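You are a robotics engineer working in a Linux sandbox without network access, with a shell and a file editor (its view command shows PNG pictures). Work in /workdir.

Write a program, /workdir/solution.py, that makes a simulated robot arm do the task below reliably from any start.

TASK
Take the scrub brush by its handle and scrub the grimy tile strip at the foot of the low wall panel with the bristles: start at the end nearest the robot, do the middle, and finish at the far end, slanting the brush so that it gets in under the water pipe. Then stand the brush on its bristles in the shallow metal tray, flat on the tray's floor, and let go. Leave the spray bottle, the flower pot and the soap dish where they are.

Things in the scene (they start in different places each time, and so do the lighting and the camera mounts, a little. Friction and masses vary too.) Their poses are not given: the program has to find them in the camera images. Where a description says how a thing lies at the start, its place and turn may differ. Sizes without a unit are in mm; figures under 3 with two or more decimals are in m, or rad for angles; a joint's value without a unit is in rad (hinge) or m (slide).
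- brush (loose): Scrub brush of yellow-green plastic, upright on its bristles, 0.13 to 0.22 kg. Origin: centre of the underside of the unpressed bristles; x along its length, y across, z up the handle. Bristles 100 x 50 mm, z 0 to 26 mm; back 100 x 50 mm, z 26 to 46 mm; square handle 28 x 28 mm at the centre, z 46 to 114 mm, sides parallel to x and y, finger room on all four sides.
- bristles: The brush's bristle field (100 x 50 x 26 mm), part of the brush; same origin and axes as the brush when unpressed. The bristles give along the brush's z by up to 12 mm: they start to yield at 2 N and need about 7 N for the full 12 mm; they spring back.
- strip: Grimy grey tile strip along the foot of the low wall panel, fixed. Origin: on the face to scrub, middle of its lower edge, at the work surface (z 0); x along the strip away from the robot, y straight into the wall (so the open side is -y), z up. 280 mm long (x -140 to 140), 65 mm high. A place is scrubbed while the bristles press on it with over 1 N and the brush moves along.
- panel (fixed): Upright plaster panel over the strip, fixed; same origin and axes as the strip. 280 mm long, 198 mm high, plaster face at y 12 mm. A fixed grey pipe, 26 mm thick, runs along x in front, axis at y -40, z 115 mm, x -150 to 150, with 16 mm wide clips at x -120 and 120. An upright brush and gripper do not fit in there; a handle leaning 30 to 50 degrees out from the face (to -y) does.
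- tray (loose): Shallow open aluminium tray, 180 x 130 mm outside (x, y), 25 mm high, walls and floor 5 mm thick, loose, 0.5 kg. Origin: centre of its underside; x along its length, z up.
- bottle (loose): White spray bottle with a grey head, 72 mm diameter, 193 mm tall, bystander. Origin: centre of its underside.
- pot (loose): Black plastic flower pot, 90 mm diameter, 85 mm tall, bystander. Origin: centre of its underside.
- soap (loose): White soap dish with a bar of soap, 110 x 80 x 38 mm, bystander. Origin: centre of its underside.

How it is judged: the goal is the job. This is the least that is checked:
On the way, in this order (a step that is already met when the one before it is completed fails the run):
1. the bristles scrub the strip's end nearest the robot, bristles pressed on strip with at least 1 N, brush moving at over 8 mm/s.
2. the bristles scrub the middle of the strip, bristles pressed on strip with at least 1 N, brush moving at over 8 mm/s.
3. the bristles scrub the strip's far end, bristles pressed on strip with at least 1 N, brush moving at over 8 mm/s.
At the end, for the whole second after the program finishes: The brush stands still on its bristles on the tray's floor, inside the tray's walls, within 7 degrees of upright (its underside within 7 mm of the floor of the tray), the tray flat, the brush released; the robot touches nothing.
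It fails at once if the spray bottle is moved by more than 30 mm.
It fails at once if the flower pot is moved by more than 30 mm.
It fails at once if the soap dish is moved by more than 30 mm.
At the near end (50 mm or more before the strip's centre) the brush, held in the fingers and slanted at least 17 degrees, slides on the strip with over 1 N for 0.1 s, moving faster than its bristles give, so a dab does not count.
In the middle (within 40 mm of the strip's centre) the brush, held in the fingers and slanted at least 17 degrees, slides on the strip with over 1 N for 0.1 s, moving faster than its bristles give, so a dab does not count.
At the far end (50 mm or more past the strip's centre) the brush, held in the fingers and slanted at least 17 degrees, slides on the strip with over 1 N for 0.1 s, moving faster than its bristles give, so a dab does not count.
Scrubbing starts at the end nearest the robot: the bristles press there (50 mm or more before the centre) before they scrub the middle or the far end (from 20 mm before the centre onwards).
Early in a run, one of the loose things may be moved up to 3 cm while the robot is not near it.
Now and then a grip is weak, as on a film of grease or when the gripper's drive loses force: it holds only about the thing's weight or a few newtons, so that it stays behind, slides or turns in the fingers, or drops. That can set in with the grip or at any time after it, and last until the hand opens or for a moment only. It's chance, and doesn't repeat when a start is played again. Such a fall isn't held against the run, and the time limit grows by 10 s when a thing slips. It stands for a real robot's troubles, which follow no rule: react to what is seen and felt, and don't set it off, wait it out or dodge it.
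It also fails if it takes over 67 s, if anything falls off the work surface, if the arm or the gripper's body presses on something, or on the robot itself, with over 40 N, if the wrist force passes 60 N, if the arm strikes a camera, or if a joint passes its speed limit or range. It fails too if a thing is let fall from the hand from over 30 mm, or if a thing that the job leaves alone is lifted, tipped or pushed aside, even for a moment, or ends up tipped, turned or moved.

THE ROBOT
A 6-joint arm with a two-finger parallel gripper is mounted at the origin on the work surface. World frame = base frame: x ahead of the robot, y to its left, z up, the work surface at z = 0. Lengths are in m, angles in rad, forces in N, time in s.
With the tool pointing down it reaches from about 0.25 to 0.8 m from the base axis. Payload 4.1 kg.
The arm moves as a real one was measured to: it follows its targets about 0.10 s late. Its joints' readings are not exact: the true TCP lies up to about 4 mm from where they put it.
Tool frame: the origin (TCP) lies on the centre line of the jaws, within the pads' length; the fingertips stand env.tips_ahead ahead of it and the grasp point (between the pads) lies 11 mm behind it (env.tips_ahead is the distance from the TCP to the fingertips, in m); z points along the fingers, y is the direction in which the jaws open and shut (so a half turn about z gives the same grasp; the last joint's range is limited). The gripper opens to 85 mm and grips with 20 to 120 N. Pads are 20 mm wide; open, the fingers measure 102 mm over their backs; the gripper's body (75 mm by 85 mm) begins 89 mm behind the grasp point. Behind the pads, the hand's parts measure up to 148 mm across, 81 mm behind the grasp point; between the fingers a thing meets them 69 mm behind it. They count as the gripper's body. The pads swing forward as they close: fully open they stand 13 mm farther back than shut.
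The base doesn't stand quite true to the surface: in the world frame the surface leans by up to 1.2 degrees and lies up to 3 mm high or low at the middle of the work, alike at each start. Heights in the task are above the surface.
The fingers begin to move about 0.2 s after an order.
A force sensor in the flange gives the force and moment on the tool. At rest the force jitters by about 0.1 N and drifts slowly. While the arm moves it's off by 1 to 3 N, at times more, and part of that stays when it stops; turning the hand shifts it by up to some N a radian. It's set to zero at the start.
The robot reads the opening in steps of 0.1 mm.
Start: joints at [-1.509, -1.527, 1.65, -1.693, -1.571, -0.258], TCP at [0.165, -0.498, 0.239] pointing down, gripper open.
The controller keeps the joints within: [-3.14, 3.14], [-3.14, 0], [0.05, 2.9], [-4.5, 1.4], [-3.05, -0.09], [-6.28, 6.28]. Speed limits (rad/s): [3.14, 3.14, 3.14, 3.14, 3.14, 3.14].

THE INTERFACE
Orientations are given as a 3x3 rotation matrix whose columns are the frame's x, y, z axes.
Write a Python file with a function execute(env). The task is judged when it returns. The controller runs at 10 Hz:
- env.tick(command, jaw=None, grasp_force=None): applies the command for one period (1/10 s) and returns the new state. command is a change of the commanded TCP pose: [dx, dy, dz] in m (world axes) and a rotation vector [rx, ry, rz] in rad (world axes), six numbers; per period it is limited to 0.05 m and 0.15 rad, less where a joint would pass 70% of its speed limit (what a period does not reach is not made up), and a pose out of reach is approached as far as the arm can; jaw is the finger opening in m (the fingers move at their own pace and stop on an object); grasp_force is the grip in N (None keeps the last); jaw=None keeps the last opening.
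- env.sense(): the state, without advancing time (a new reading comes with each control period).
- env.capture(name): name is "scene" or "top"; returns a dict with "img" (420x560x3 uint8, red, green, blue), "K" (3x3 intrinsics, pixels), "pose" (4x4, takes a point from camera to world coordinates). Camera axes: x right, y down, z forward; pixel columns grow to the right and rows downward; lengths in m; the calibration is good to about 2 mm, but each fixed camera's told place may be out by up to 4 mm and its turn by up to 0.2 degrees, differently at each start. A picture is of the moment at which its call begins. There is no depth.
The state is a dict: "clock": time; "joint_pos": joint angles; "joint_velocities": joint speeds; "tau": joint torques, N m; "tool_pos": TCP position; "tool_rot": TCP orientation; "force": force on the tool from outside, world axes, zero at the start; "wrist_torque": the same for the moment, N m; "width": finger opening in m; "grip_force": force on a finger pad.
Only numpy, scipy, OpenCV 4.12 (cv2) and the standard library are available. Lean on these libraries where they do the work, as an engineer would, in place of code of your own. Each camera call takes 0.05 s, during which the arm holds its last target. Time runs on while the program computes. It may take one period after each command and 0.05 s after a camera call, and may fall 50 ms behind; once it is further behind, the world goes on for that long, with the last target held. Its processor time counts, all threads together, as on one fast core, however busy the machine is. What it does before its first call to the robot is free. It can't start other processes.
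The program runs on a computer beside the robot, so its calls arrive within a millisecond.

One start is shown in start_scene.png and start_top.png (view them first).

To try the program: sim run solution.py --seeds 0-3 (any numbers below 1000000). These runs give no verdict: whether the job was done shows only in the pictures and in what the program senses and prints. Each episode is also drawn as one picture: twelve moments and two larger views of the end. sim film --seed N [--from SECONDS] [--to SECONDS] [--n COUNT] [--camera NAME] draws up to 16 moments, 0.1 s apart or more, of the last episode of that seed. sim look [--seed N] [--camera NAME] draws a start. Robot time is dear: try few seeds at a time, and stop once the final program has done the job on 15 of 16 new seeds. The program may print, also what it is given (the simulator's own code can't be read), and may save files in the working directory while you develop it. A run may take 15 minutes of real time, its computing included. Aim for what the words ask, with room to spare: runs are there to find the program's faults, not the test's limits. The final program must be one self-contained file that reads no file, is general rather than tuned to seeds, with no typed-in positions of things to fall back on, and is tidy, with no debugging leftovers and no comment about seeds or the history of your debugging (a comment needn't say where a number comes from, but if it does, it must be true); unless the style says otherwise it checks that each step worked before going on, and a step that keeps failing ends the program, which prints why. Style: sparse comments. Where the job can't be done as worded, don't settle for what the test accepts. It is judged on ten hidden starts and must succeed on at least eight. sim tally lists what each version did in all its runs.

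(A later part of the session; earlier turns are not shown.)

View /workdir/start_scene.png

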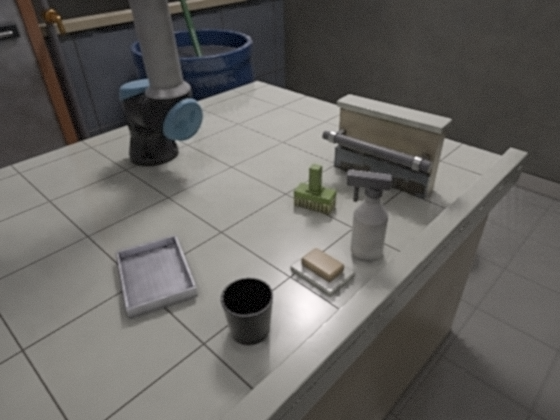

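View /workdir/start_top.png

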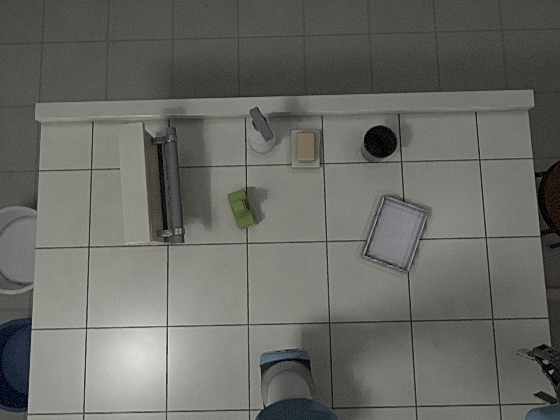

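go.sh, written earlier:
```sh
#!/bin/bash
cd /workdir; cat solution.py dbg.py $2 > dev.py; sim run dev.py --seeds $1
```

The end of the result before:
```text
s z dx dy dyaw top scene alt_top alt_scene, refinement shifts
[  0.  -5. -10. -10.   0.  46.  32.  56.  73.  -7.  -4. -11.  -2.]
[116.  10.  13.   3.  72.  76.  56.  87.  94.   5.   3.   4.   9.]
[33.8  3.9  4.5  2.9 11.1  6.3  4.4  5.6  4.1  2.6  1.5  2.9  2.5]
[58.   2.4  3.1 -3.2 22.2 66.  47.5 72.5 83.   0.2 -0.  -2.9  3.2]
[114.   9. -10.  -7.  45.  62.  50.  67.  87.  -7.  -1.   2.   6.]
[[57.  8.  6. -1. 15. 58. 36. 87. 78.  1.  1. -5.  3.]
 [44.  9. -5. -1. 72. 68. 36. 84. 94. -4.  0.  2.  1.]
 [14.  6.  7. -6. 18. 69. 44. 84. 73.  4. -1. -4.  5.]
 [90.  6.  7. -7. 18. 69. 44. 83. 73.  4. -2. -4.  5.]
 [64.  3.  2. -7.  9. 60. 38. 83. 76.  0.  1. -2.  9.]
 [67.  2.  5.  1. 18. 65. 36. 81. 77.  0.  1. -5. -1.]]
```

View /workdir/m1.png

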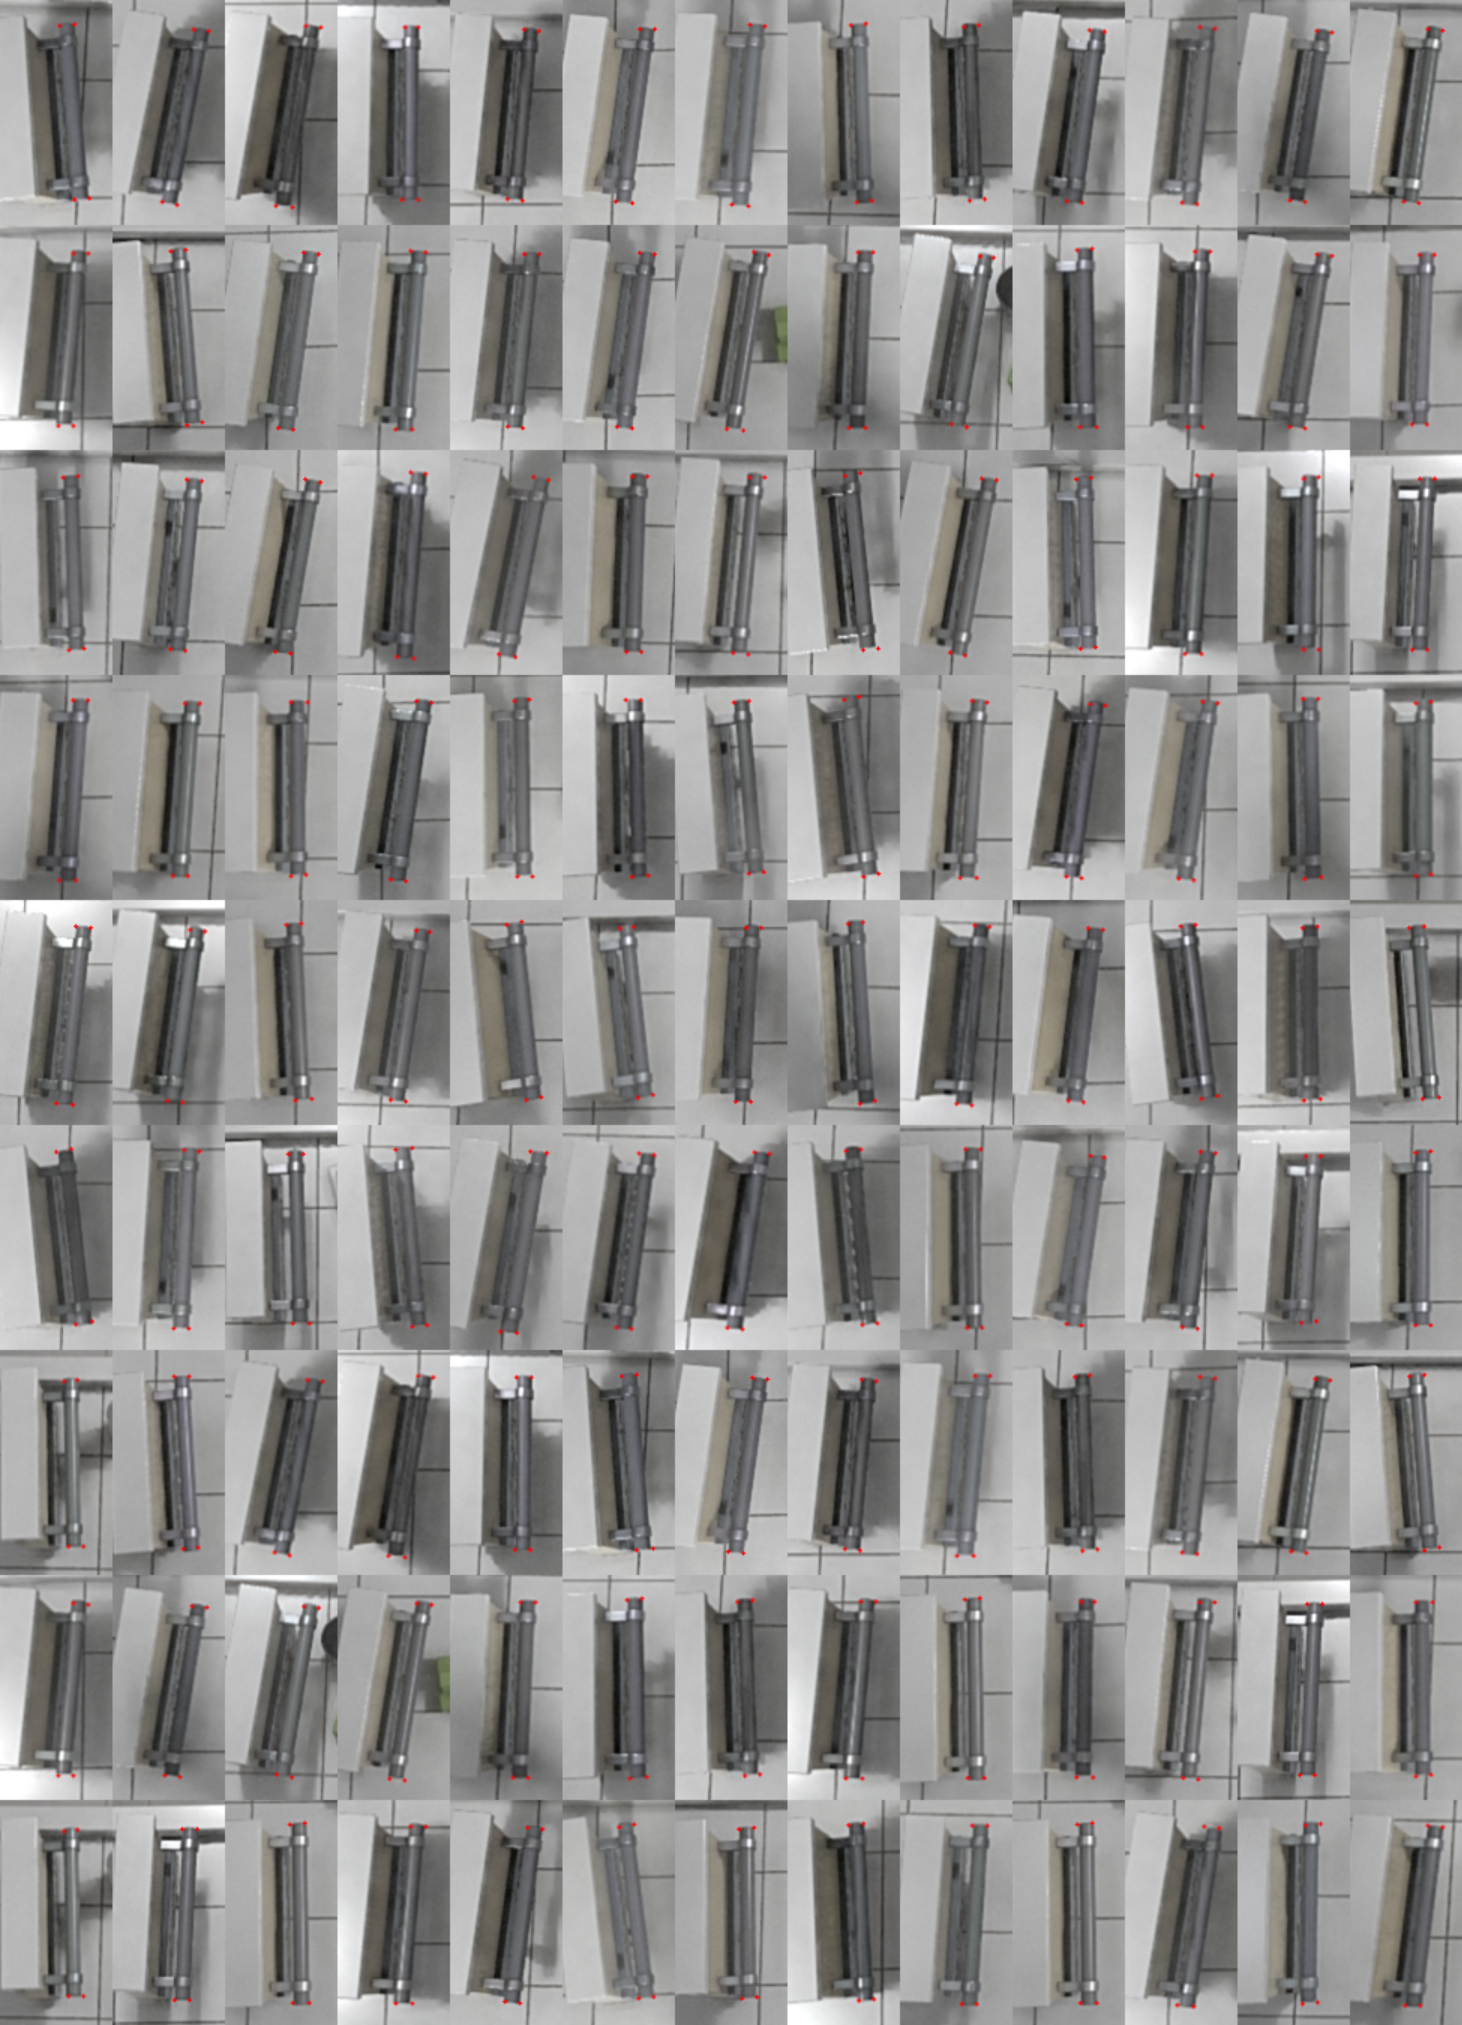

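```bash
cd /workdir && cat go.sh && ./go.sh 40 2>&1 | tail -40
```

```bash
cd /workdir && sed -n 1,470p solution.py
```

```bash
cd /workdir && sed -n 471,1000p solution.py
```

```text
#!/bin/bash
cd /workdir; cat solution.py dbg.py $2 > dev.py; sim run dev.py --seeds $1
seed 40: ran (31.22 s, 1.22 s of it while the program computed)
  peaks (forces smoothed over 0.04 s; joint_speed as a share of its limit): {'wrist_N': 7.71, 'joint_speed': 0.5}
  printed:
    [0.0-2.5] locate_brush ([490, -65, 3], 'tilt', 0, 'in tray', [-24, 169, 1])
    [2.5-2.5] choose_grasp (True, 0)
      6.7 held d [0, 5, -2] [-1.4 -0.1 -0.1]
    [2.5-6.7] pick (0.025755999999999998, 80)
      9.0 tray moved [-22, 5]
      9.0 held d [-1, 0, 0] [ 0.1 -0.1  0.1]
      stance (45, 0, 0.014) 108 tool tilt 45
    [9.0-20.5] stroke {'near end': 23, 'middle': 28, 'far end': 23}
      21.9 held d [0, 5, 3] [-0.9  0.4  0.4]
      23.4 tray moved [-10, 7]
      23.4 held d [0, -1, 3] [-8.9  0.2 -0.2]
      25.4 held d [-1, 5, -3] [-3.8 -0.1  0. ]
    [23.4-28.1] stand [429, -223, 75]
    [28.1-29.6] locate_brush ([428, -222, 7], 'tilt', 0, 'in tray', [-11, -2, 5])
    Done: the strip is scrubbed and the brush stands in the tray.
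    log /workdir/logs/406960770074.pkl t 29.6
seed 40 drawn, picture: /workdir/pics/film_118_40.png
1 run
```

```text
"""Scrub the tile strip under the pipe with the brush, then stand the brush in the tray."""
import itertools
from functools import cached_property

import cv2
import numpy as np
from scipy.optimize import least_squares
from scipy.spatial.transform import Rotation

cv2.setNumThreads(1)
inv, norm = np.linalg.inv, np.linalg.norm


class Failure(Exception):
    """The job cannot go on."""


class Setback(Exception):
    """A step went wrong and may be tried again."""


# ---------------------------------------------------------------- geometry

UP = np.array([0.0, 0.0, 1.0])


def turn(axes, angles):
    return Rotation.from_euler(axes, angles).as_matrix()


def rotvec(R):
    return Rotation.from_matrix(R).as_rotvec()


def pose(pos=(0, 0, 0), rot=np.eye(3)):
    T = np.eye(4)
    T[:3, :3], T[:3, 3] = rot, pos
    return T


def flat_pose(x, y, yaw, z=0.0):
    return pose((x, y, z), turn("z", yaw))


def apply(T, points):
    return np.asarray(points) @ T[:3, :3].T + T[:3, 3]


def raised(T, height):
    return pose(height * UP) @ T


def heading(T):
    return np.arctan2(T[1, 0], T[0, 0])


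def tilt(T):
    return np.arccos(np.clip(T[2, 2], -1, 1))


def gap(A, B):
    """The distance and the angle between two poses."""
    return norm(B[:3, 3] - A[:3, 3]), norm(rotvec(B[:3, :3] @ A[:3, :3].T))


def between(A, B, shares):
    shares = np.asarray(shares, float)[:, None]
    poses = np.tile(np.eye(4), (len(shares), 1, 1))
    poses[:, :3, :3] = Rotation.from_rotvec(shares * rotvec(B[:3, :3] @ A[:3, :3].T)).as_matrix() @ A[:3, :3]
    poses[:, :3, 3] = A[:3, 3] + shares * (B[:3, 3] - A[:3, 3])
    return poses


def eased(ticks):
    """Shares of the way, one per tick, for a smooth start and stop."""
    ticks = int(np.ceil(ticks))
    return (1 - np.cos(np.pi * np.arange(1, ticks + 1) / ticks)) / 2


def box(half_x, half_y, z0, z1, y=0.0):
    return np.array(list(itertools.product((-half_x, half_x), (y - half_y, y + half_y), (z0, z1))))


PIPE_Y, PIPE_Z = -0.040, 0.115
MAX_LEAN = np.radians(1.2)
BRUSH_HEAD = box(0.050, 0.025, 0.0, 0.046)
TRAY_FLOOR = 0.005

# ---------------------------------------------------------------- vision

CELL = 0.003
WORKSPACE = pose((0.55, 0.0, 0.0)), 0.33, 0.54
RED, GREEN, BLUE = range(3)
# The brush's back and handle, a little undersize for their rounded edges.
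PLASTIC = box(0.049, 0.024, 0.026, 0.0455), box(0.013, 0.013, 0.040, 0.113)
PLASTIC_CENTRE = np.array([0.0, 0.0, 0.052])

# Straight edges of the panel: the two ends, the picture's feature, and the way in which it rises.
TOP_EDGES = [
    ((-0.11, -0.0525, 0.112), (0.0, -0.0525, 0.112), "slate", (0, 1, 0)),
    ((0.0, -0.0525, 0.112), (0.11, -0.0525, 0.112), "slate", (0, 1, 0)),
    ((0.15, -0.047, 0.124), (0.15, -0.033, 0.124), "slate", (-1, 0, 0)),
    ((-0.15, -0.048, 0.115), (-0.15, -0.036, 0.115), "slate", (1, 0, 0)),
    ((0.134, -0.0275, 0.118), (0.147, -0.0275, 0.118), "slate", (0, -1, 0)),
    ((-0.13, 0.007, 0.186), (0.13, 0.007, 0.186), "tan", (0, -1, 0)),
    ((-0.10, 0.012, 0.072), (0.10, 0.012, 0.072), "tan", (0, 1, 0)),
    ((-0.10, 0.012, 0.072), (0.10, 0.012, 0.072), "shade", (0, 1, 0)),
]
SCENE_EDGES = [
    ((-0.13, 0, 0), (0.0, 0, 0), "shade", (0, 0, -1)),
    ((0.0, 0, 0), (0.13, 0, 0), "shade", (0, 0, -1)),
    ((-0.14, 0, 0.01), (-0.14, 0, 0.06), "shade", (-1, 0, 0)),
    ((-0.13, 0.007, 0.186), (0.13, 0.007, 0.186), "tan", (0, 0, -1)),
    ((-0.14, 0.012, 0.135), (-0.14, 0.012, 0.175), "tan", (1, 0, 0)),
    ((0.14, 0.062, 0.02), (0.14, 0.062, 0.17), "tan", (0, -1, 0)),
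    ((0.14, 0.012, 0.01), (0.14, 0.012, 0.06), "tan", (0, 1, 0)),
    ((-0.07, -0.0335, 0.126), (0.10, -0.0335, 0.126), "tan", (0, 0, 1)),
]
# The inner and outer edges of the tray's rim; bare metal may be lighter or darker than its ground.
RIM_EDGES = [edge for x, y in ((0.09, 0.065), (0.085, 0.06)) for side in (-1, 1) for edge in (
    ((-0.08, side * y, 0.025), (0.08, side * y, 0.025), "light", (0, side, 0)),
    ((side * x, -0.055, 0.025), (side * x, 0.055, 0.025), "light", (side, 0, 0)))]


def cells(length):
    return max(1, round(length / CELL))


class Chart:
    """A level grid of cells, centred on and aligned with a pose; rows run along its x."""

    def __init__(self, T, half_x, half_y):
        self.shape = cells(2 * half_x) + 1, cells(2 * half_y) + 1
        self.T = T @ np.array([[0, CELL, -half_x], [CELL, 0, -half_y], [0, 0, 0], [0, 0, 1]])

    def sample(self, view, img, z):
        return cv2.warpPerspective(img, view.P @ pose(z * UP) @ self.T, self.shape[::-1],
                                   flags=cv2.INTER_LINEAR | cv2.WARP_INVERSE_MAP)

    def peak(self, score):
        _, best, _, (col, row) = cv2.minMaxLoc(score)
        return best, (self.T @ [col, row, 1])[:2]


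class View:
    """The mean of some shots from one camera, scaled so that the tiles are 1 in every channel."""

    def __init__(self, shots):
        self.K, self.T = shots[0]["K"], shots[0]["pose"]
        self.eye = self.T[:3, 3]
        self.P = self.K @ inv(self.T)[:3]
        img = sum(s["img"].astype(np.float32) for s in shots)
        tiles = Chart(*WORKSPACE).sample(self, img, 0.0)[::6, ::6].reshape(-1, 3)
        self.img = cv2.GaussianBlur(img / np.median(tiles, axis=0), (0, 0), 0.6)

    def project(self, points):
        p = points @ self.P[:, :3].T + self.P[:, 3]
        return p[..., :2] / p[..., 2:]

    def ray(self, pixel):
        return self.T[:3, :3] @ np.linalg.solve(self.K, [*pixel, 1.0])

    def without(self, *solids):
        """A mask that is 0 on the convex solids and 1 elsewhere."""
        mask = np.ones(self.img.shape[:2], np.float32)
        for corners in solids:
            cv2.fillConvexPoly(mask, cv2.convexHull(np.rint(self.project(corners)).astype(np.int32)), 0)
        return mask

    def share_hidden(self, solid, others):
        return np.average(1 - self.without(*others), weights=1 - self.without(solid))

    def excess(self, a, b):
        return (self.img[..., a] - self.img[..., b]) / (self.img[..., a] + 0.15)

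    @cached_property
    def light(self):
        return cv2.log((cv2.cvtColor(self.img, cv2.COLOR_RGB2GRAY) + 0.1) / 1.1)

    @cached_property
    def shade(self):
        """The log brightness without the thin grout lines."""
        return cv2.morphologyEx(self.light, cv2.MORPH_CLOSE, np.ones((3, 3), np.uint8))

    @cached_property
    def blue(self):
        return self.excess(BLUE, RED)

    @cached_property
    def slate(self):
        """High on dark, bluish plastic, less so in mere shadow."""
        return 8 * self.blue - self.shade

    @cached_property
    def green(self):
        return np.minimum(self.excess(GREEN, RED), 0.7 * self.excess(GREEN, BLUE))

    @cached_property
    def tan(self):
        return 2 * self.excess(RED, BLUE) * (self.excess(GREEN, RED) < 0.03)


def meet(eyes, rays):
    """The point nearest to all the rays."""
    A = [np.eye(3) - np.outer(d, d) / (d @ d) for d in rays]
    return np.linalg.solve(sum(A), sum(a @ e for a, e in zip(A, eyes)))


def edge_scores(view, edges, poses, span):
    """The mean contrast across the edges for each of the (x, y, yaw, z) poses."""
    R = turn("z", poses[:, 2:3]).transpose(0, 2, 1)
    origins = poses[:, None, [0, 1, 3]]
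    total = 0.0
    for a, b, feature, rise in edges:
        ends = view.project(np.array([a, b, np.add(a, 0.002 * np.array(rise))]) @ R + origins)
        along = ends[:, 1] - ends[:, 0]
        normal = along[:, ::-1] * [1, -1] / norm(along, axis=1, keepdims=True)
        normal *= np.sign(np.sum(normal * (ends[:, 2] - ends[:, 0]), axis=1, keepdims=True))
        points = ends[:, :1] + np.linspace(0, 1, 10)[:, None] * along[:, None]
        high, low = (cv2.remap(getattr(view, feature), (points + s * normal[:, None]).astype(np.float32),
                               None, cv2.INTER_LINEAR) for s in (span, -span))
        contrast = np.tanh((high - low) / 0.3).mean(axis=1)
        total += np.abs(contrast) if feature == "light" else contrast
    return total / len(edges)


def search(sources, centre, steps, counts, span):
    """The best (x, y, yaw, z) on a grid for some (view, edges) pairs, and its score."""
    poses = centre + np.array(list(itertools.product(*(range(-n, n + 1) for n in counts)))) * steps
    scores = sum(edge_scores(view, edges, poses, span) for view, edges in sources) / len(sources)
    return poses[scores.argmax()], scores.max()


def find_strip(top, scene):
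    chart = Chart(*WORKSPACE)
    cues = chart.sample(scene, scene.tan, 0.155), chart.sample(top, -top.shade, 0.05)
    plaster, dark = (cv2.blur(np.clip(c, 0, 0.4), (cells(0.05), cells(0.26))) for c in cues)
    _, xy = chart.peak(plaster * dark)

    sources = [(top, TOP_EDGES), (scene, SCENE_EDGES)]
    rough, _ = search(sources, [*xy, 0, 0], (0.01, 0.006, 0.05, 0), (6, 7, 9, 0), 3.0)
    rough, _ = search(sources, rough, (0.005, 0.004, 0.03, 0.005), (4, 5, 2, 2), 2.0)
    pipe = np.array([[-0.15, PIPE_Y, PIPE_Z], [0.15, PIPE_Y, PIPE_Z]])
    rays = []
    for source in sources:
        fit, _ = search([source], rough, (0.003, 0.003, 0.015, 0), (4, 4, 4, 0), 1.5)
        fit, score = search([source], fit, (0.0007, 0.0007, 0.003, 0), (4, 4, 4, 0), 1.0)
        if score < 0.2:
            raise Failure("the wall panel was not found")
        rays.append(apply(flat_pose(*fit), pipe) - source[0].eye)

    # Each fit assumed a level surface; triangulating the pipe gives the true height and lean.
    near, far = (meet([top.eye, scene.eye], pair) for pair in zip(*rays))
    axis = np.cross(*(np.cross(*pair) for pair in rays))
    axis *= np.sign(axis @ (far - near)) / norm(axis)
    R = turn("ZY", [np.arctan2(axis[1], axis[0]), np.clip(-axis[2], -MAX_LEAN, MAX_LEAN)])
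    strip = pose((near + far) / 2 - R @ pipe.mean(axis=0), R)
    if abs(strip[2, 3]) > 0.02:
        raise Failure("the cameras disagree about where the wall panel is")
    return strip


def side_scores(plan, free, size, contrast):
    """For a rectangle centred on each cell, the mean over each side of contrast(outward slope)."""
    nx, ny = cells(size[0] / 2), cells(size[1] / 2)
    sides = []
    for axis, shift, window in ((0, nx, (2 * ny - 2, 1)), (1, ny, (1, 2 * nx - 2))):
        slope = cv2.Sobel(plan, -1, axis, 1 - axis, scale=1 / 8) * free
        sides += [np.roll(cv2.blur(contrast(sign * slope), window), -sign * shift, axis) for sign in (1, -1)]
    return sides


def find_rectangle(view, img, mask, region, z, size, yaw_step, contrast, weight=None):
    """Returns (score, pose) of the level rectangle at height z with the clearest four sides."""
    T, half_x, half_y = region
    mask = mask * (1 - view.without(apply(T, box(half_x, half_y, z, z))))
    best = -np.inf, None
    for yaw in np.radians(np.arange(-90, 90, yaw_step)):
        c, s = abs(np.cos(yaw)), abs(np.sin(yaw))
        chart = Chart(flat_pose(*T[:2, 3], yaw), c * half_x + s * half_y, s * half_x + c * half_y)
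        free = chart.sample(view, mask, z)
        sides = side_scores(chart.sample(view, img, z), free, size, contrast)
        scores = free * (sum(sides) / 4 + np.minimum.reduce(sides)) / 2
        score, xy = chart.peak(scores * weight(chart) if weight else scores)
        if score > best[0]:
            best = score, flat_pose(*xy, yaw)
    return best


def find_tray(top, scene, mask, region):
    """Searches for the rim in both views and then refines it; the noisy height counts half."""
    size = 0.174, 0.124

    def contrast(slope, full=0.06):
        return cv2.blur(np.minimum(np.abs(slope) / full, 1), (3, 3))

    def in_scene(chart):
        return sum(side_scores(chart.sample(scene, scene.light, 0.018), 1, size, lambda s: contrast(s, 0.02))) / 4

    score, rough = find_rectangle(top, top.light, mask, region, 0.02, size, 6, contrast, in_scene)
    fit, _ = search([(top, RIM_EDGES), (scene, RIM_EDGES)], [*rough[:2, 3], heading(rough), 0],
                    (0.003, 0.003, 0.035, 0.0035), (5, 5, 2, 3), 1.0)
    return score, flat_pose(*fit[:3], z=fit[3] / 2)


def find_soap(top, _, mask, region):
    return find_rectangle(top, top.tan, mask, region, 0.035, (0.072, 0.046), 9,
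                          lambda slope: np.clip(-slope / 0.08, 0, 1))


def find_pot(top, _, mask, region):
    chart = Chart(*region)
    dark = np.clip(-chart.sample(top, top.shade * mask, 0.085), 0, 1)
    r = np.hypot(*np.ogrid[-20:21, -20:21]) * CELL
    disc, ring = r < 0.043, (r > 0.047) & (r < 0.06)
    score, xy = chart.peak(cv2.filter2D(dark, -1, disc / disc.sum() - 0.7 * ring / ring.sum()))
    return score, flat_pose(*xy, 0.0)


def find_bottle(top, scene, mask, region):
    """The pose is that of the spray head, which is dark and bluish in both views."""
    cues = [(v, np.clip(-v.shade / 0.2, 0, 1) * np.clip((v.blue + 0.01) / 0.025, least, 1))
            for v, least in ((top, 0), (scene, 0.5))]

    def in_both(chart):
        both = np.minimum(*(chart.sample(v, cue, 0.183) for v, cue in cues))
        return cv2.blur(both, (cells(0.012), cells(0.07)))

    return find_rectangle(top, -top.slate, mask, region, 0.188, (0.082, 0.025), 9,
                          lambda slope: np.clip(slope / 0.1, 0, 1), in_both)


def greenness(view, near=None):
    """An image that is over 1 on the brush's plastic; near is a point to look around."""
    T, half_x, half_y = WORKSPACE
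    region = apply(T, box(half_x + 0.03, half_y, 0, 0)) if near is None else near + box(0.11, 0.11, -0.11, 0.11)
    green = view.green * (1 - view.without(region))
    plain = green[green > 0.05]
    return green / (0.33 * np.percentile(plain, 70)) if len(plain) > 40 else np.zeros_like(green)


def brush_sights(views, near=None):
    """(view, pixels on the outline of the plastic) for each view that shows some of it."""
    sights = []
    for view in views:
        green = greenness(view, near)
        x, y, w, h = cv2.boundingRect(np.uint8(green > 1.5))
        if w == 0:
            continue
        x, y = max(x - 4, 0), max(y - 4, 0)
        zoomed = cv2.resize(green[y:y + h + 8, x:x + w + 8], None, fx=3, fy=3)
        contours, _ = cv2.findContours(np.uint8(zoomed > 1), cv2.RETR_EXTERNAL, cv2.CHAIN_APPROX_NONE)
        areas = [cv2.contourArea(c) for c in contours]
        points = np.vstack([c[:, 0] for c, area in zip(contours, areas) if area >= 0.06 * max(areas)])
        sights.append((view, (points[::5] - 1) / 3 + [x, y]))
    return sights


def brush_moved(old_views, old_arm, new_views, near):
    """Whether the plastic shows in a place where there was plainly none before."""
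    for old, new in zip(old_views, new_views):
        empty = (greenness(old, near) < 0.7) & (old.without(*old_arm) > 0)
        now = greenness(new, near) > 1.5
        if np.sum(now & empty) > 10 + 0.02 * now.sum():
            return True
    return False


def outside(view, T, points):
    """How many pixels the points lie outside the plastic of a brush at T."""
    distances = []
    for solid in PLASTIC:
        corners = view.project(apply(T, solid))
        hull = corners[cv2.convexHull(corners.astype(np.float32), returnPoints=False)[:, 0]]
        normals = (np.roll(hull, -1, axis=0) - hull)[:, ::-1] * [1, -1]
        normals /= norm(normals, axis=1, keepdims=True)
        distances.append((points @ normals.T - np.sum(hull * normals, axis=1)).max(axis=1))
    return np.minimum(*distances)


def rough_misfit(sights, T):
    return np.mean(np.concatenate([np.clip(outside(v, T, points), -4, 12) ** 2 for v, points in sights]))


def fit_brush(sights, guess, shift_sd, turn_sd):
    """Returns (misfit, pose) of the brush; the spreads about the guess are in the brush's axes.

    Outline inside the model may be the edge of something in front, so it counts for little.
    Each view may be offset slightly, for its calibration, and its outline swollen or shrunk.
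    """
    spread = np.r_[np.broadcast_to(shift_sd, 3), np.broadcast_to(turn_sd, 3), np.tile((0.4, 0.4, 0.25), len(sights))]

    def moved(u):
        p = u * spread
        R = Rotation.from_rotvec(p[3:6]).as_matrix()
        return guess @ pose(p[:3] + PLASTIC_CENTRE - R @ PLASTIC_CENTRE, R)

    def distances(u):
        T, errors = moved(u), (u * spread)[6:].reshape(-1, 3)
        return np.concatenate([outside(v, T, points + e[:2]) - e[2] for (v, points), e in zip(sights, errors)])

    def residuals(u, scale):
        d = distances(u)
        return np.r_[np.where(d < 0, d / np.hypot(1, d / scale), d / np.hypot(1, d / 3) ** 0.5), u]

    u = np.zeros(len(spread))
    for scale in (3.0, 0.8):
        u = least_squares(residuals, u, args=(scale,), max_nfev=10, ftol=5e-3).x
    return np.mean(np.clip(distances(u), -1.5, 5) ** 2), moved(u)


def find_brush(views):
    """The pose of the brush, standing or fallen, or None if it is not seen well enough."""
    sights = brush_sights(views)
    if not sights:
        return None
    view, points = sights[0]
    ray = view.ray(points.mean(axis=0))

    def best_fit(rests, tries, shift_sd, turn_sd):
        guesses = []
        for (R, height), yaw in itertools.product(rests, np.radians(np.arange(0, 360, 15))):
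            centre = view.eye + ray * (height - view.eye[2]) / ray[2]
            guesses.append(pose(centre, turn("z", yaw) @ R) @ pose(-PLASTIC_CENTRE))
        guesses.sort(key=lambda T: rough_misfit(sights, T))
        return min((fit_brush(sights, T, shift_sd, turn_sd) for T in guesses[:tries]), key=lambda fit: fit[0])

    misfit, T = best_fit([(np.eye(3), PLASTIC_CENTRE[2])], 1, (0.02, 0.02, 0.005), (0.01, 0.01, 0.5))
    if misfit > 0.7:
        fallen = [(turn("x", 1.65), 0.022), (turn("x", 0.8), 0.055), (turn("y", 1.57), 0.05), (turn("y", 2.05), 0.043)]
        fallen_misfit, fallen_T = best_fit(fallen, 5, 0.015, (0.15, 0.15, 0.015))
        if fallen_misfit < 0.8 * misfit and tilt(fallen_T) > np.radians(10):
            misfit, T = fallen_misfit, fallen_T
    return T if misfit < 1.5 else None


def find_held_brush(views, expected):
    """Returns the pose of a brush that may have slid or turned between the pads, or None."""
    sights = brush_sights(views, expected[:3, 3])
    if not sights:
        return None
    spreads = (0.003, 0.012, 0.012), (0.15, 0.01, 0.01)
    misfit, T = fit_brush(sights, expected, *spreads)
    if misfit > 0.8:
        pads = pose(0.085 * UP)
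        guesses = [expected @ pads @ pose(rot=turn("x", angle)) @ inv(pads) @ pose(slide * UP)
                   for angle in np.radians(np.arange(-75, 76, 15)) for slide in (-0.036, -0.018, 0.0, 0.015)]
        guesses.sort(key=lambda T: rough_misfit(sights, T))
        other_misfit, other = min((fit_brush(sights, g, *spreads) for g in guesses[:2]), key=lambda fit: fit[0])
        if other_misfit < 0.8 * misfit:
            misfit, T = other_misfit, other
    return T if misfit < 2.0 else None


# ---------------------------------------------------------------- the scene and clearances

# Each loose thing's finder, the least score at which it counts as found, and its bounding box.
THINGS = {
    "soap": (find_soap, 0.25, box(0.055, 0.04, 0, 0.03)),
    "pot": (find_pot, 0.35, box(0.045, 0.045, 0, 0.085)),
    "tray": (find_tray, 0.45, box(0.095, 0.07, 0, 0.025)),
    "bottle": (find_bottle, 0.12, box(0.043, 0.013, 0.17, 0.193)),
}

# Upright prisms with rounded corners: thing, pose on it, half sizes of the core, radius, z range.
SOLIDS = [
    ("strip", pose((0, 0.031, 0)), (0.14, 0.031), 0.0, (0.0, 0.07)),
    ("panel", pose((0, 0.037, 0)), (0.145, 0.03), 0.0, (0.07, 0.198)),
    ("panel", pose((0, PIPE_Y, PIPE_Z), turn("y", np.pi / 2)), (0, 0), 0.016, (-0.15, 0.15)),
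    ("brush", pose(), (0.05, 0.025), 0.0, (0.0, 0.046)),
```

```text
    ("brush", pose(), (0.014, 0.014), 0.0, (0.046, 0.114)),
    ("tray", pose(), (0.09, 0.065), 0.0, (0.0, TRAY_FLOOR)),
    *[("tray", pose((x, 0, 0)), (0.0025, 0.065), 0.0, (0.0, 0.025)) for x in (-0.0875, 0.0875)],
    *[("tray", pose((0, y, 0)), (0.09, 0.0025), 0.0, (0.0, 0.025)) for y in (-0.0625, 0.0625)],
    ("soap", pose(), (0.055, 0.04), 0.0, (0.0, 0.038)),
    ("pot", pose(), (0, 0), 0.045, (0.0, 0.085)),
    ("bottle", pose(), (0.015, 0), 0.036, (0.0, 0.135)),
    ("bottle", pose(), (0.033, 0.004), 0.013, (0.0, 0.193)),
]

BRUSH_SPHERES = np.array(
    [(x, y, z, 0.003) for x in np.linspace(-0.048, 0.048, 5) for y in (-0.023, 0, 0.023) for z in (0.002, 0.044)]
    + [(0, 0, z, 0.016) for z in (0.06, 0.08, 0.1)])


def hand_spheres(width, held=None):
    """(x, y, z, radius) in the tool frame, covering the hand and a brush held at the given pose."""
    finger = [(width / 2 + 0.004, -0.002, 0.011), (width / 2 + 0.006, -0.02, 0.012),
              (width / 2 + 0.014, -0.04, 0.017), (width / 4 + 0.036, -0.06, 0.017),
              (0.058, -0.08, 0.016), (0.058, -0.094, 0.016)]
    spheres = [(0, side * y, z, r) for y, z, r in finger for side in (-1, 1)]
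    spheres += [(x, side * (width / 2 + 0.004), 0.006, 0.003) for x in (-0.009, 0.009) for side in (-1, 1)]
    spheres += [(0, 0, z, 0.046) for z in np.arange(-0.115, -0.27, -0.025)] + [(0, 0, -WRIST, 0.065)]
    if held is None:
        return np.array(spheres)
    return np.vstack([spheres, np.c_[apply(held, BRUSH_SPHERES[:, :3]), BRUSH_SPHERES[:, 3]]])


class Scene:
    def __init__(self, views, brush):
        strip = find_strip(*views)
        self.poses, self.scores = {"strip": strip, "panel": strip}, {}
        self.floor = max(0.0, strip[2, 3])
        self.panel = [apply(strip, box(0.155, 0.065, 0, 0.125, 0.007)), apply(strip, box(0.15, 0.036, 0, 0.2, 0.037))]
        known = self.panel + [apply(brush, solid * 1.15) for solid in PLASTIC]
        for name, (find, least, bounds) in THINGS.items():
            self.scores[name], self.poses[name] = find(*views, views[0].without(*known), WORKSPACE)
            if self.scores[name] < least:
                raise Failure(f"the {name} was not found")
            known.append(apply(self.poses[name], bounds))

    def refresh(self, views, arm_solids):
        """Follows the loose things that the arm does not hide, in case one was moved."""
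        mask = views[0].without(*self.panel)
        for name, (find, _, bounds) in THINGS.items():
            old = self.poses[name]
            if views[0].share_hidden(apply(old, bounds), arm_solids) < 0.08:
                half = 0.15 if name == "tray" else 0.1
                score, new = find(*views, mask, (pose(old[:3, 3]), half, half))
                if score > 0.6 * self.scores[name] and gap(old, new)[0] < 0.045:
                    self.poses[name] = new

    def clearances(self, tools, spheres, ignore=()):
        """For each tool pose, the least distance of the spheres from the things and the floor."""
        tools = np.reshape(tools, (-1, 4, 4))
        points = spheres[:, :3] @ tools[:, :3, :3].transpose(0, 2, 1) + tools[:, None, :3, 3]
        distance = np.full(points.shape[:2], np.inf) if "floor" in ignore else points[..., 2] - self.floor
        for name, offset, core, radius, (z0, z1) in SOLIDS:
            if name in self.poses and name not in ignore:
                p = apply(inv(self.poses[name] @ offset), points)
                side = norm(np.maximum(np.abs(p[..., :2]) - core, 0), axis=-1) - radius
                end = np.maximum(z0 - p[..., 2], p[..., 2] - z1)
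                distance = np.minimum(distance, np.hypot(np.maximum(side, 0), np.maximum(end, 0)))
        return (distance - spheres[:, 3]).min(axis=1)

    def path_clearance(self, path, spheres, ignore=()):
        tools = []
        for A, B in zip(path, path[1:]):
            distance, angle = gap(A, B)
            tools.append(between(A, B, np.linspace(0, 1, 2 + int(distance / 0.012 + angle / 0.08))))
        return self.clearances(np.concatenate(tools), spheres, ignore).min()

    def route(self, start, goal, spheres):
        """The lowest of some simple paths that keeps clear of everything."""
        wanted = min(0.02, self.clearances([start, goal], spheres).min() - 0.002)
        best = -np.inf, None
        for lift, off_wall in itertools.product((0.0, 0.03, 0.07, 0.13, 0.23), (0.0, 0.09)):
            free = pose(-off_wall * self.poses["strip"][:3, 1]) @ start
            height = min(start[2, 3], goal[2, 3]) + lift
            A, B = (raised(T, max(0.0, height - T[2, 3])) for T in (free, goal))
            middle = between(A, B, [0.5])[0]
            inward = pose(-middle[:3, 3] * [1, 1, 0] * max(0.0, 1 - 0.4 / norm(middle[:2, 3])))
            for vias in ([], [inward @ middle], [pose(A[:3, 3], B[:3, :3])], [pose(B[:3, 3], A[:3, :3])]):
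                path = [start, free, A, *vias, B, goal]
                clearance = self.path_clearance(path, spheres)
                if clearance >= wanted:
                    return path[1:]
                if clearance > best[0]:
                    best = clearance, path[1:]
        if best[0] < min(0.003, wanted - 0.003):
            raise Setback("there is no clear path")
        return best[1]


# ---------------------------------------------------------------- the arm

PERIOD = 0.1
WRIST = 0.30
# Denavit-Hartenberg (d, a, alpha) of the arm's first five links.
LINKS = [(0.1625, 0, np.pi / 2), (0, -0.425, 0), (0, -0.3922, 0), (0.1333, 0, np.pi / 2), (0.0997, 0, -np.pi / 2)]
PADS_BEHIND = 0.011
GRIP_FORCE, WEAK_GRIP = 80.0, 55.0
OPEN, HANDLE_WIDTH, LEAST_WIDTH = 0.075, 0.028, 0.017


def reachable(tool):
    wrist = apply(tool, -WRIST * UP)
    return -tool[2, 2] > np.cos(np.radians(68)) and 0.3 < norm(wrist[:2]) < 0.78 and norm(tool[:2, 3]) > 0.28


class Arm:
    def __init__(self, env):
        self.env = env
        self.state = env.sense()
        self.target = self.tool
        self.holding = self.firm = False

    @property
    def tool(self):
        return pose(self.state["tool_pos"], self.state["tool_rot"])

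    @property
    def force(self):
        return self.state["force"]

    def solids(self):
        """Convex solids around the forearm, the wrist and the hand."""
        T, joints = flat_pose(0, 0, np.pi), []
        for angle, (d, a, alpha) in zip(self.state["joint_pos"], LINKS):
            T = T @ flat_pose(0, 0, angle, d) @ pose((a, 0, 0), turn("x", alpha))
            joints.append(T[:3, 3])
        chain = joints[1:] + [apply(self.tool, -0.14 * UP)]
        cube = box(0.05, 0.05, -0.05, 0.05)
        fingers = apply(self.tool, box(0.02, 0.07, -0.1, 0.005))
        return [np.vstack([a + cube, b + cube]) for a, b in zip(chain, chain[1:])] + [fingers]

    def look(self, shots=1):
        return [View([self.env.capture(name) for _ in range(shots)]) for name in ("top", "scene")]

    def step(self, T, **gripper):
        command = np.r_[T[:3, 3] - self.target[:3, 3], rotvec(T[:3, :3] @ self.target[:3, :3].T)]
        self.state = self.env.tick(command, **gripper)
        self.target = T
        if self.holding and self.state["width"] < LEAST_WIDTH:
            self.holding = self.firm = False
            raise Setback("the brush slipped out of the fingers")
        if self.firm and self.state["grip_force"] < WEAK_GRIP:
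            self.firm = False
            raise Setback("the grip has gone weak")

    def wait(self, ticks):
        """Holds the target and returns the mean force."""
        forces = []
        for _ in range(ticks):
            self.step(self.target)
            forces.append(self.force)
        return np.mean(forces, axis=0)

    def settle(self):
        for _ in range(8):
            self.wait(1)
            if np.abs(self.state["joint_velocities"]).max() < 0.015:
                break
        distance, angle = gap(self.tool, self.target)
        if distance > 0.006 or angle > 0.03:
            self.target = self.tool
            raise Setback("the arm did not reach its target")

    def move(self, goal, speed=0.3, guard=18.0):
        distance, angle = gap(self.target, goal)
        if distance < 1e-4 and angle < 1e-3:
            return
        rest = self.force
        trail = [self.target] * 3
        for T in between(self.target, goal, eased(2 + max(distance / speed, angle / 0.85) / PERIOD)):
            self.step(T)
            trail.append(T)
            if norm(self.force - rest) > guard:
                for back in trail[-2:-5:-1]:
                    self.step(back)
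                raise Setback("the hand met something")

    def jaws(self, width):
        """Opens or closes, and waits for the fingers to stop."""
        self.holding = self.firm = False
        self.step(self.target, jaw=width, grasp_force=GRIP_FORCE)
        self.wait(3)
        for _ in range(20):
            before = self.state["width"]
            self.wait(1)
            if abs(self.state["width"] - before) < 0.0003:
                break


# ---------------------------------------------------------------- the job

GRASP_HEIGHT = 0.080
# Angles between fingers and handle, best first. An angled grip keeps the hand upright at the wall.
PITCHES = np.radians([0, 25, -25, 45, -45, 55, -55, 35, -35, 65, -65])
# Ways to hold the brush to the strip, best first: slant out from the wall, lean towards the
# robot (which keeps the hand from bystanders at the far end) and the gap above the floor.
STANCES = [(45, 0, 0.014), (45, 8, 0.010), (43, 12, 0.009)]
REACH, GOOD_REACH, LEAST_REACH = 0.108, 0.087, 0.063
PRESS = 6.5
STROKE_SPEED = 0.08
ZONES = {"near end": (-0.15, -0.055), "middle": (-0.035, 0.035), "far end": (0.055, 0.15)}
ATTEMPTS = 8


def grasp_pose(pitch=0.0, across=False, back=0.0):
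    """The tool in the brush's frame; the jaws shut along the brush's length unless across."""
    R = turn("ZXY", [0.0 if across else -np.pi / 2, np.pi, pitch])
    return pose((GRASP_HEIGHT + 0.024 * abs(np.sin(pitch))) * UP, R) @ pose((PADS_BEHIND - back) * UP)


def backed(tool, distance):
    return tool @ pose(-distance * UP)


def half_turn(T):
    return T @ pose(rot=turn("z", np.pi))


def nearest_of_pair(T, other):
    return min(T, half_turn(T), key=lambda option: gap(option, other)[1])


def slanted(x, stance, y=0.0):
    """The brush in the strip's frame, with the upper edge of its half-pressed bristles at (x, y)."""
    slant, lean = np.radians(stance[:2])
    edge = pose((x, y, stance[2] + 0.05 * (np.sin(slant) + np.sin(lean))), turn("YX", [-lean, slant]))
    return edge @ pose((0, -0.025, -0.005))


class Job:
    def __init__(self, env):
        self.arm = Arm(env)
        self.views, self.seen_arm = self.arm.look(shots=2), self.arm.solids()
        self.brush = find_brush(self.views)
        if self.brush is None:
            raise Failure("the brush was not found")
        self.scene = Scene(self.views, self.brush)
        self.held = None
        self.scrubbed = False
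        self.blocked = []

    def run(self):
        for _ in range(ATTEMPTS):
            try:
                self.attempt()
                break
            except Setback as setback:
                print(f"Setback: {setback}")
                if self.held is not None and not self.arm.holding:
                    self.brush, self.held = self.arm.tool @ self.held, None
        else:
            raise Failure(f"the job was not done in {ATTEMPTS} attempts")
        if self.blocked:
            raise Failure(f"the brush is in the tray, but a bystander blocks the {self.blocked[0]} of the strip")

    def attempt(self):
        """Carries on from whatever state the last attempt left."""
        if self.arm.holding:
            by_tray = norm((self.arm.target - self.scene.poses["tray"])[:2, 3]) < 0.15
            if self.scrubbed and by_tray:
                self.put_in_tray()
            else:
                self.put_down()
        self.locate_brush()
        if self.scrubbed and self.in_tray():
            return
        self.take_brush()
        if not self.scrubbed:
            self.scrub()
        self.locate_tray()
        self.put_in_tray()
        self.locate_brush()
        if not self.in_tray():
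            raise Setback("the brush does not stand in the tray")

    def spheres(self):
        return hand_spheres(HANDLE_WIDTH, self.held) if self.arm.holding else hand_spheres(OPEN)

    def look(self):
        views = self.arm.look()
        self.scene.refresh(views, self.arm.solids())
        return views

    def travel(self, goal):
        for T in self.scene.route(self.arm.target, goal, self.spheres()):
            self.arm.move(T)
        self.arm.settle()

    def spots_aside(self, thing, turns, height):
        """Free tool poses near the base, turned aside from where the top camera's sight passes the wrist."""
        eye = self.views[0].eye
        sight = thing[:3, 3] + (eye - thing[:3, 3]) * (height + WRIST) / eye[2]
        down = nearest_of_pair(pose(rot=turn("ZX", [np.pi / 2, np.pi])), self.arm.target)
        spots = [pose(turn("z", np.arctan2(sight[1], sight[0]) + t) @ [0.39, 0, height]) @ down for t in turns]
        return [T for T in spots if self.scene.clearances(T, self.spheres())[0] > 0.02]

    def locate_brush(self):
        arm = self.arm
        clear = backed(arm.target, 0.07)
        if arm.target[2, 3] < 0.15 and self.scene.clearances(clear, self.spheres())[0] > 0:
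            arm.move(clear)
        if arm.state["width"] < OPEN - 0.01:
            arm.jaws(OPEN)
        for spot in self.spots_aside(self.brush, (-0.4, -0.75, 0.7), 0.22):
            self.travel(spot)
            self.views, self.seen_arm = self.look(), arm.solids()
            brush = find_brush(self.views)
            if brush is not None:
                self.brush = self.scene.poses["brush"] = brush if brush[0, 0] > 0 else half_turn(brush)
                return
        raise Setback("the brush is not in sight")

    def locate_tray(self):
        spots = self.spots_aside(self.scene.poses["tray"], (0.65, 0.55, 0.45, -0.45), 0.12)
        if spots:
            self.travel(spots[0])
            if self.slipped():
                raise Setback("the brush slipped on the way to the tray")

    def in_tray(self):
        corners = apply(inv(self.scene.poses["tray"]) @ self.brush, BRUSH_HEAD[::2])
        return (tilt(self.brush) < np.radians(5) and np.all(np.abs(corners[:, :2]) < (0.085, 0.06))
                and abs(self.brush[2, 3] - TRAY_FLOOR) < 0.015)

    def grasps(self):
        """The tool poses from which the handle can be taken where it is, best first."""
        spheres = hand_spheres(OPEN)
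        depths = (0.0,) if tilt(self.brush) < np.radians(30) else (0.0, 0.006, 0.012, 0.017, 0.022)
        for across, back, pitch in itertools.product((False, True), depths, PITCHES):
            tool = self.brush @ grasp_pose(pitch, across, back)
            if (reachable(tool) and -tool[2, 2] > np.cos(np.radians(58))
                    and self.scene.path_clearance([backed(tool, 0.07), tool], spheres, ["brush"]) > 0.006):
                yield nearest_of_pair(tool, self.arm.target)

    def choose_grasp(self):
        """Returns the tool pose, and whether the job can go on with that grasp."""
        options = []
        for tool in self.grasps():
            if self.scrubbed:
                return tool, self.tray_place(inv(tool) @ self.brush, tool) is not None
            options.append((tool, self.better_way(inv(tool) @ self.brush, tool)[1]))
            if options[-1][1] > GOOD_REACH:
                break
        if not options:
            raise Setback("there is no room to grasp the handle")
        tool, far = max(options, key=lambda option: option[1])
        return tool, self.far_enough(far)

    def far_enough(self, far):
        """Whether strokes up to far take in the far end, or no other grasp would."""
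        if far > LEAST_REACH:
            return True
        best = max(self.plan_strokes(inv(grasp_pose(pitch)))[0] for pitch in PITCHES[:7])
        return best < LEAST_REACH and far > best - 0.02

    def take_brush(self):
        """Ends with a grasp fit for the next step, moving the brush to a better place first if need be."""
        for _ in range(3):
            tool, fit = self.choose_grasp()
            self.pick(tool)
            if fit:
                return
            self.put_down()
            self.locate_brush()
        raise Setback("the handle could not be taken in a useful way")

    def pick(self, tool):
        arm = self.arm
        self.travel(backed(tool, 0.07))
        del self.scene.poses["brush"]
        self.check_unmoved()
        arm.move(tool, speed=0.1, guard=10.0)
        arm.settle()
        self.check_unmoved()
        arm.jaws(0.0)
        if not LEAST_WIDTH < arm.state["width"] < HANDLE_WIDTH + 0.006 or arm.state["grip_force"] < WEAK_GRIP:
            arm.jaws(OPEN)
            raise Setback("the fingers did not get a firm hold of the handle")
        arm.holding = arm.firm = True
        self.held = inv(tool) @ self.brush
        arm.move(raised(tool, 0.025), speed=0.08)
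        arm.settle()
        if self.slipped():
            raise Setback("the brush slid in the fingers as it was lifted")

    def check_unmoved(self):
        if brush_moved(self.views, self.seen_arm, self.look(), self.brush[:3, 3]):
            raise Setback("the brush has been moved")

    def slipped(self, refine=False):
        """Looks whether the brush has moved in the hand, and if so notes how it is held now.

        With refine, a small offset is taken over too: it puts hand and cameras in agreement.
        """
        expected = self.arm.tool @ self.held
        views = self.look()
        seen = find_held_brush(views, expected)
        if seen is None:
            return False
        shift = apply(seen, PLASTIC_CENTRE) - apply(expected, PLASTIC_CENTRE)
        angle = gap(expected, seen)[1]
        slipped = norm(shift) > 0.015 or angle > np.radians(10)
        if not slipped and views[0].share_hidden(apply(expected, PLASTIC[0]), self.arm.solids()) > 0.6:
            shift /= 2  # One view alone is unsure of the depth.
        if slipped or refine:
            self.held = inv(self.arm.tool) @ (seen if angle > np.radians(7) else pose(shift) @ expected)
        return slipped

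    def at_strip(self, x, stance, y=0.0):
        return self.scene.poses["strip"] @ slanted(x, stance, y) @ inv(self.held)

    def plan_strokes(self, held):
        """Returns how far along the strip a brush held so gets past the bystanders, and in what stance."""
        scene = self.scene
        xs = np.arange(-REACH, REACH + 0.001, 0.004)
        slides = np.array([scene.poses["strip"] @ pose((x, 0, 0)) for x in xs])
        spheres = hand_spheres(HANDLE_WIDTH, held)
        plans = [(-np.inf, None)]
        for stance in STANCES:
            tools = slides @ slanted(0, stance) @ inv(held)
            if not (reachable(tools[0]) and reachable(tools[-1])):
                continue
            if scene.clearances(tools[::9], spheres, ["strip", "floor", "brush", *THINGS]).min() < 0.003:
                continue
            room = scene.clearances(tools, spheres, ["strip", "panel", "floor", "brush"])
            for margin in (0.018, 0.012):
                far = xs[max(0, np.cumprod(room > margin).sum() - 1)]
                if far > LEAST_REACH:
                    break
            plans.append((far, stance))
            if far > GOOD_REACH:
                break
        return max(plans, key=lambda plan: plan[0])

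    def better_way(self, held, tool):
        """The brush is the same after a half turn; returns the way round to scrub with, and its reach."""
        at_wall = self.scene.poses["strip"] @ slanted(0, STANCES[0])
        ways = sorted([held, half_turn(held)], key=lambda way: gap(at_wall @ inv(way), tool)[1])
        near, turned = (self.plan_strokes(way)[0] for way in ways)
        return (ways[0], near) if near > min(GOOD_REACH, turned - 0.01) else (ways[1], turned)

    def scrub(self):
        self.held = self.better_way(self.held, self.arm.target)[0]
        self.travel(raised(self.at_strip(-REACH, STANCES[0], -0.06), 0.006))
        if self.slipped(refine=True):
            raise Setback("the brush slipped on the way to the wall")
        far, stance = self.plan_strokes(self.held)
        if stance is None or not self.far_enough(far):
            raise Setback("the strip cannot be scrubbed with this grasp")
        try:
            counts = self.stroke(stance, far)
        finally:
            if self.arm.holding:
                self.leave_wall()
        if self.slipped():
            raise Setback("the brush slipped while scrubbing")
        self.blocked = [zone for zone, (low, _) in ZONES.items() if far < low + 0.008]
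        for zone, count in counts.items():
            if count < 3 and zone not in self.blocked:
                raise Setback(f"the bristles did not press on the {zone} of the strip")
        self.scrubbed = True

    def stroke(self, stance, far):
        """Scrubs to and fro in each zone in turn; returns the periods of pressed sliding in each."""
        arm, strip = self.arm, self.scene.poses["strip"]
        depth, rise = -0.017, 0.0
        arm.move(self.at_strip(-REACH, stance, depth), speed=0.05, guard=7.0)
        arm.settle()
        rest = arm.wait(2)

        def step(x):
            """Returns the push of the strip, and whether the floor or the pipe seems to touch too."""
            nonlocal rise
            arm.step(raised(self.at_strip(x, stance, depth), rise))
            force = (arm.force - rest) @ strip[:3, :3]
            if norm(force) > 25:
                raise Setback("the brush caught on something")
            fouled = abs(force[2]) > max(2.5, -0.65 * force[1])
            if fouled:
                rise = np.clip(rise + 0.001 * np.sign(force[2]), -0.007, 0.007)
            return -force[1], fouled

        while step(-REACH)[0] < 4.0:
            depth += 0.0012
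            if depth > 0.014:
                raise Setback("the bristles did not meet the strip")

        first_depth, slack = depth, 0
        counts = dict.fromkeys(ZONES, 0)
        stops = np.minimum([-REACH, -0.065, -REACH, 0.035, -0.035, far, max(far - 0.043, -REACH), far], far)
        for a, b in zip(stops, stops[1:]):
            for x in a + (b - a) * eased(2 + abs(b - a) / STROKE_SPEED / PERIOD):
                before = self.along_strip()
                press, fouled = step(x)
                depth += np.clip(0.00017 * (PRESS - press), -0.001, 0.0005)
                slack = slack + 1 if press < 2.0 else 0
                if slack > 6 or depth - first_depth > 0.011:
                    raise Setback("the bristles lost their pressure")
                now = self.along_strip()
                scrubbing = press > 2.5 and not fouled and abs(now - before) > 0.012 * PERIOD
                for zone, (low, high) in ZONES.items():
                    counts[zone] += scrubbing and low < now < high
        return counts

    def along_strip(self):
        return (inv(self.scene.poses["strip"]) @ self.arm.tool @ self.held)[0, 3]

    def leave_wall(self):
        """Comes off the strip, goes back along it until there is room, and draws out from under the pipe."""
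        arm, strip = self.arm, self.scene.poses["strip"]
        off = pose(strip[:3, :3] @ [-0.012, -0.012, 0]) @ arm.target
        for back in np.arange(0.0, max(self.along_strip() + REACH, 0.01), 0.03):
            along = pose(-back * strip[:3, 0]) @ off
            out = raised(pose(-0.075 * strip[:3, 1]) @ along, 0.006)
            room = self.scene.clearances(between(along, out, [0.5, 1]), self.spheres(), ["strip", "panel", "floor"])
            if room.min() > 0.025:
                break
        for T in (off, along, out):
            arm.move(T, speed=0.15, guard=30.0)
        arm.settle()

    def can_stand(self, place, held, margin, ignore):
        tool = place @ inv(held)
        ignore = ["floor", "brush", *ignore]
        return (reachable(tool)
```

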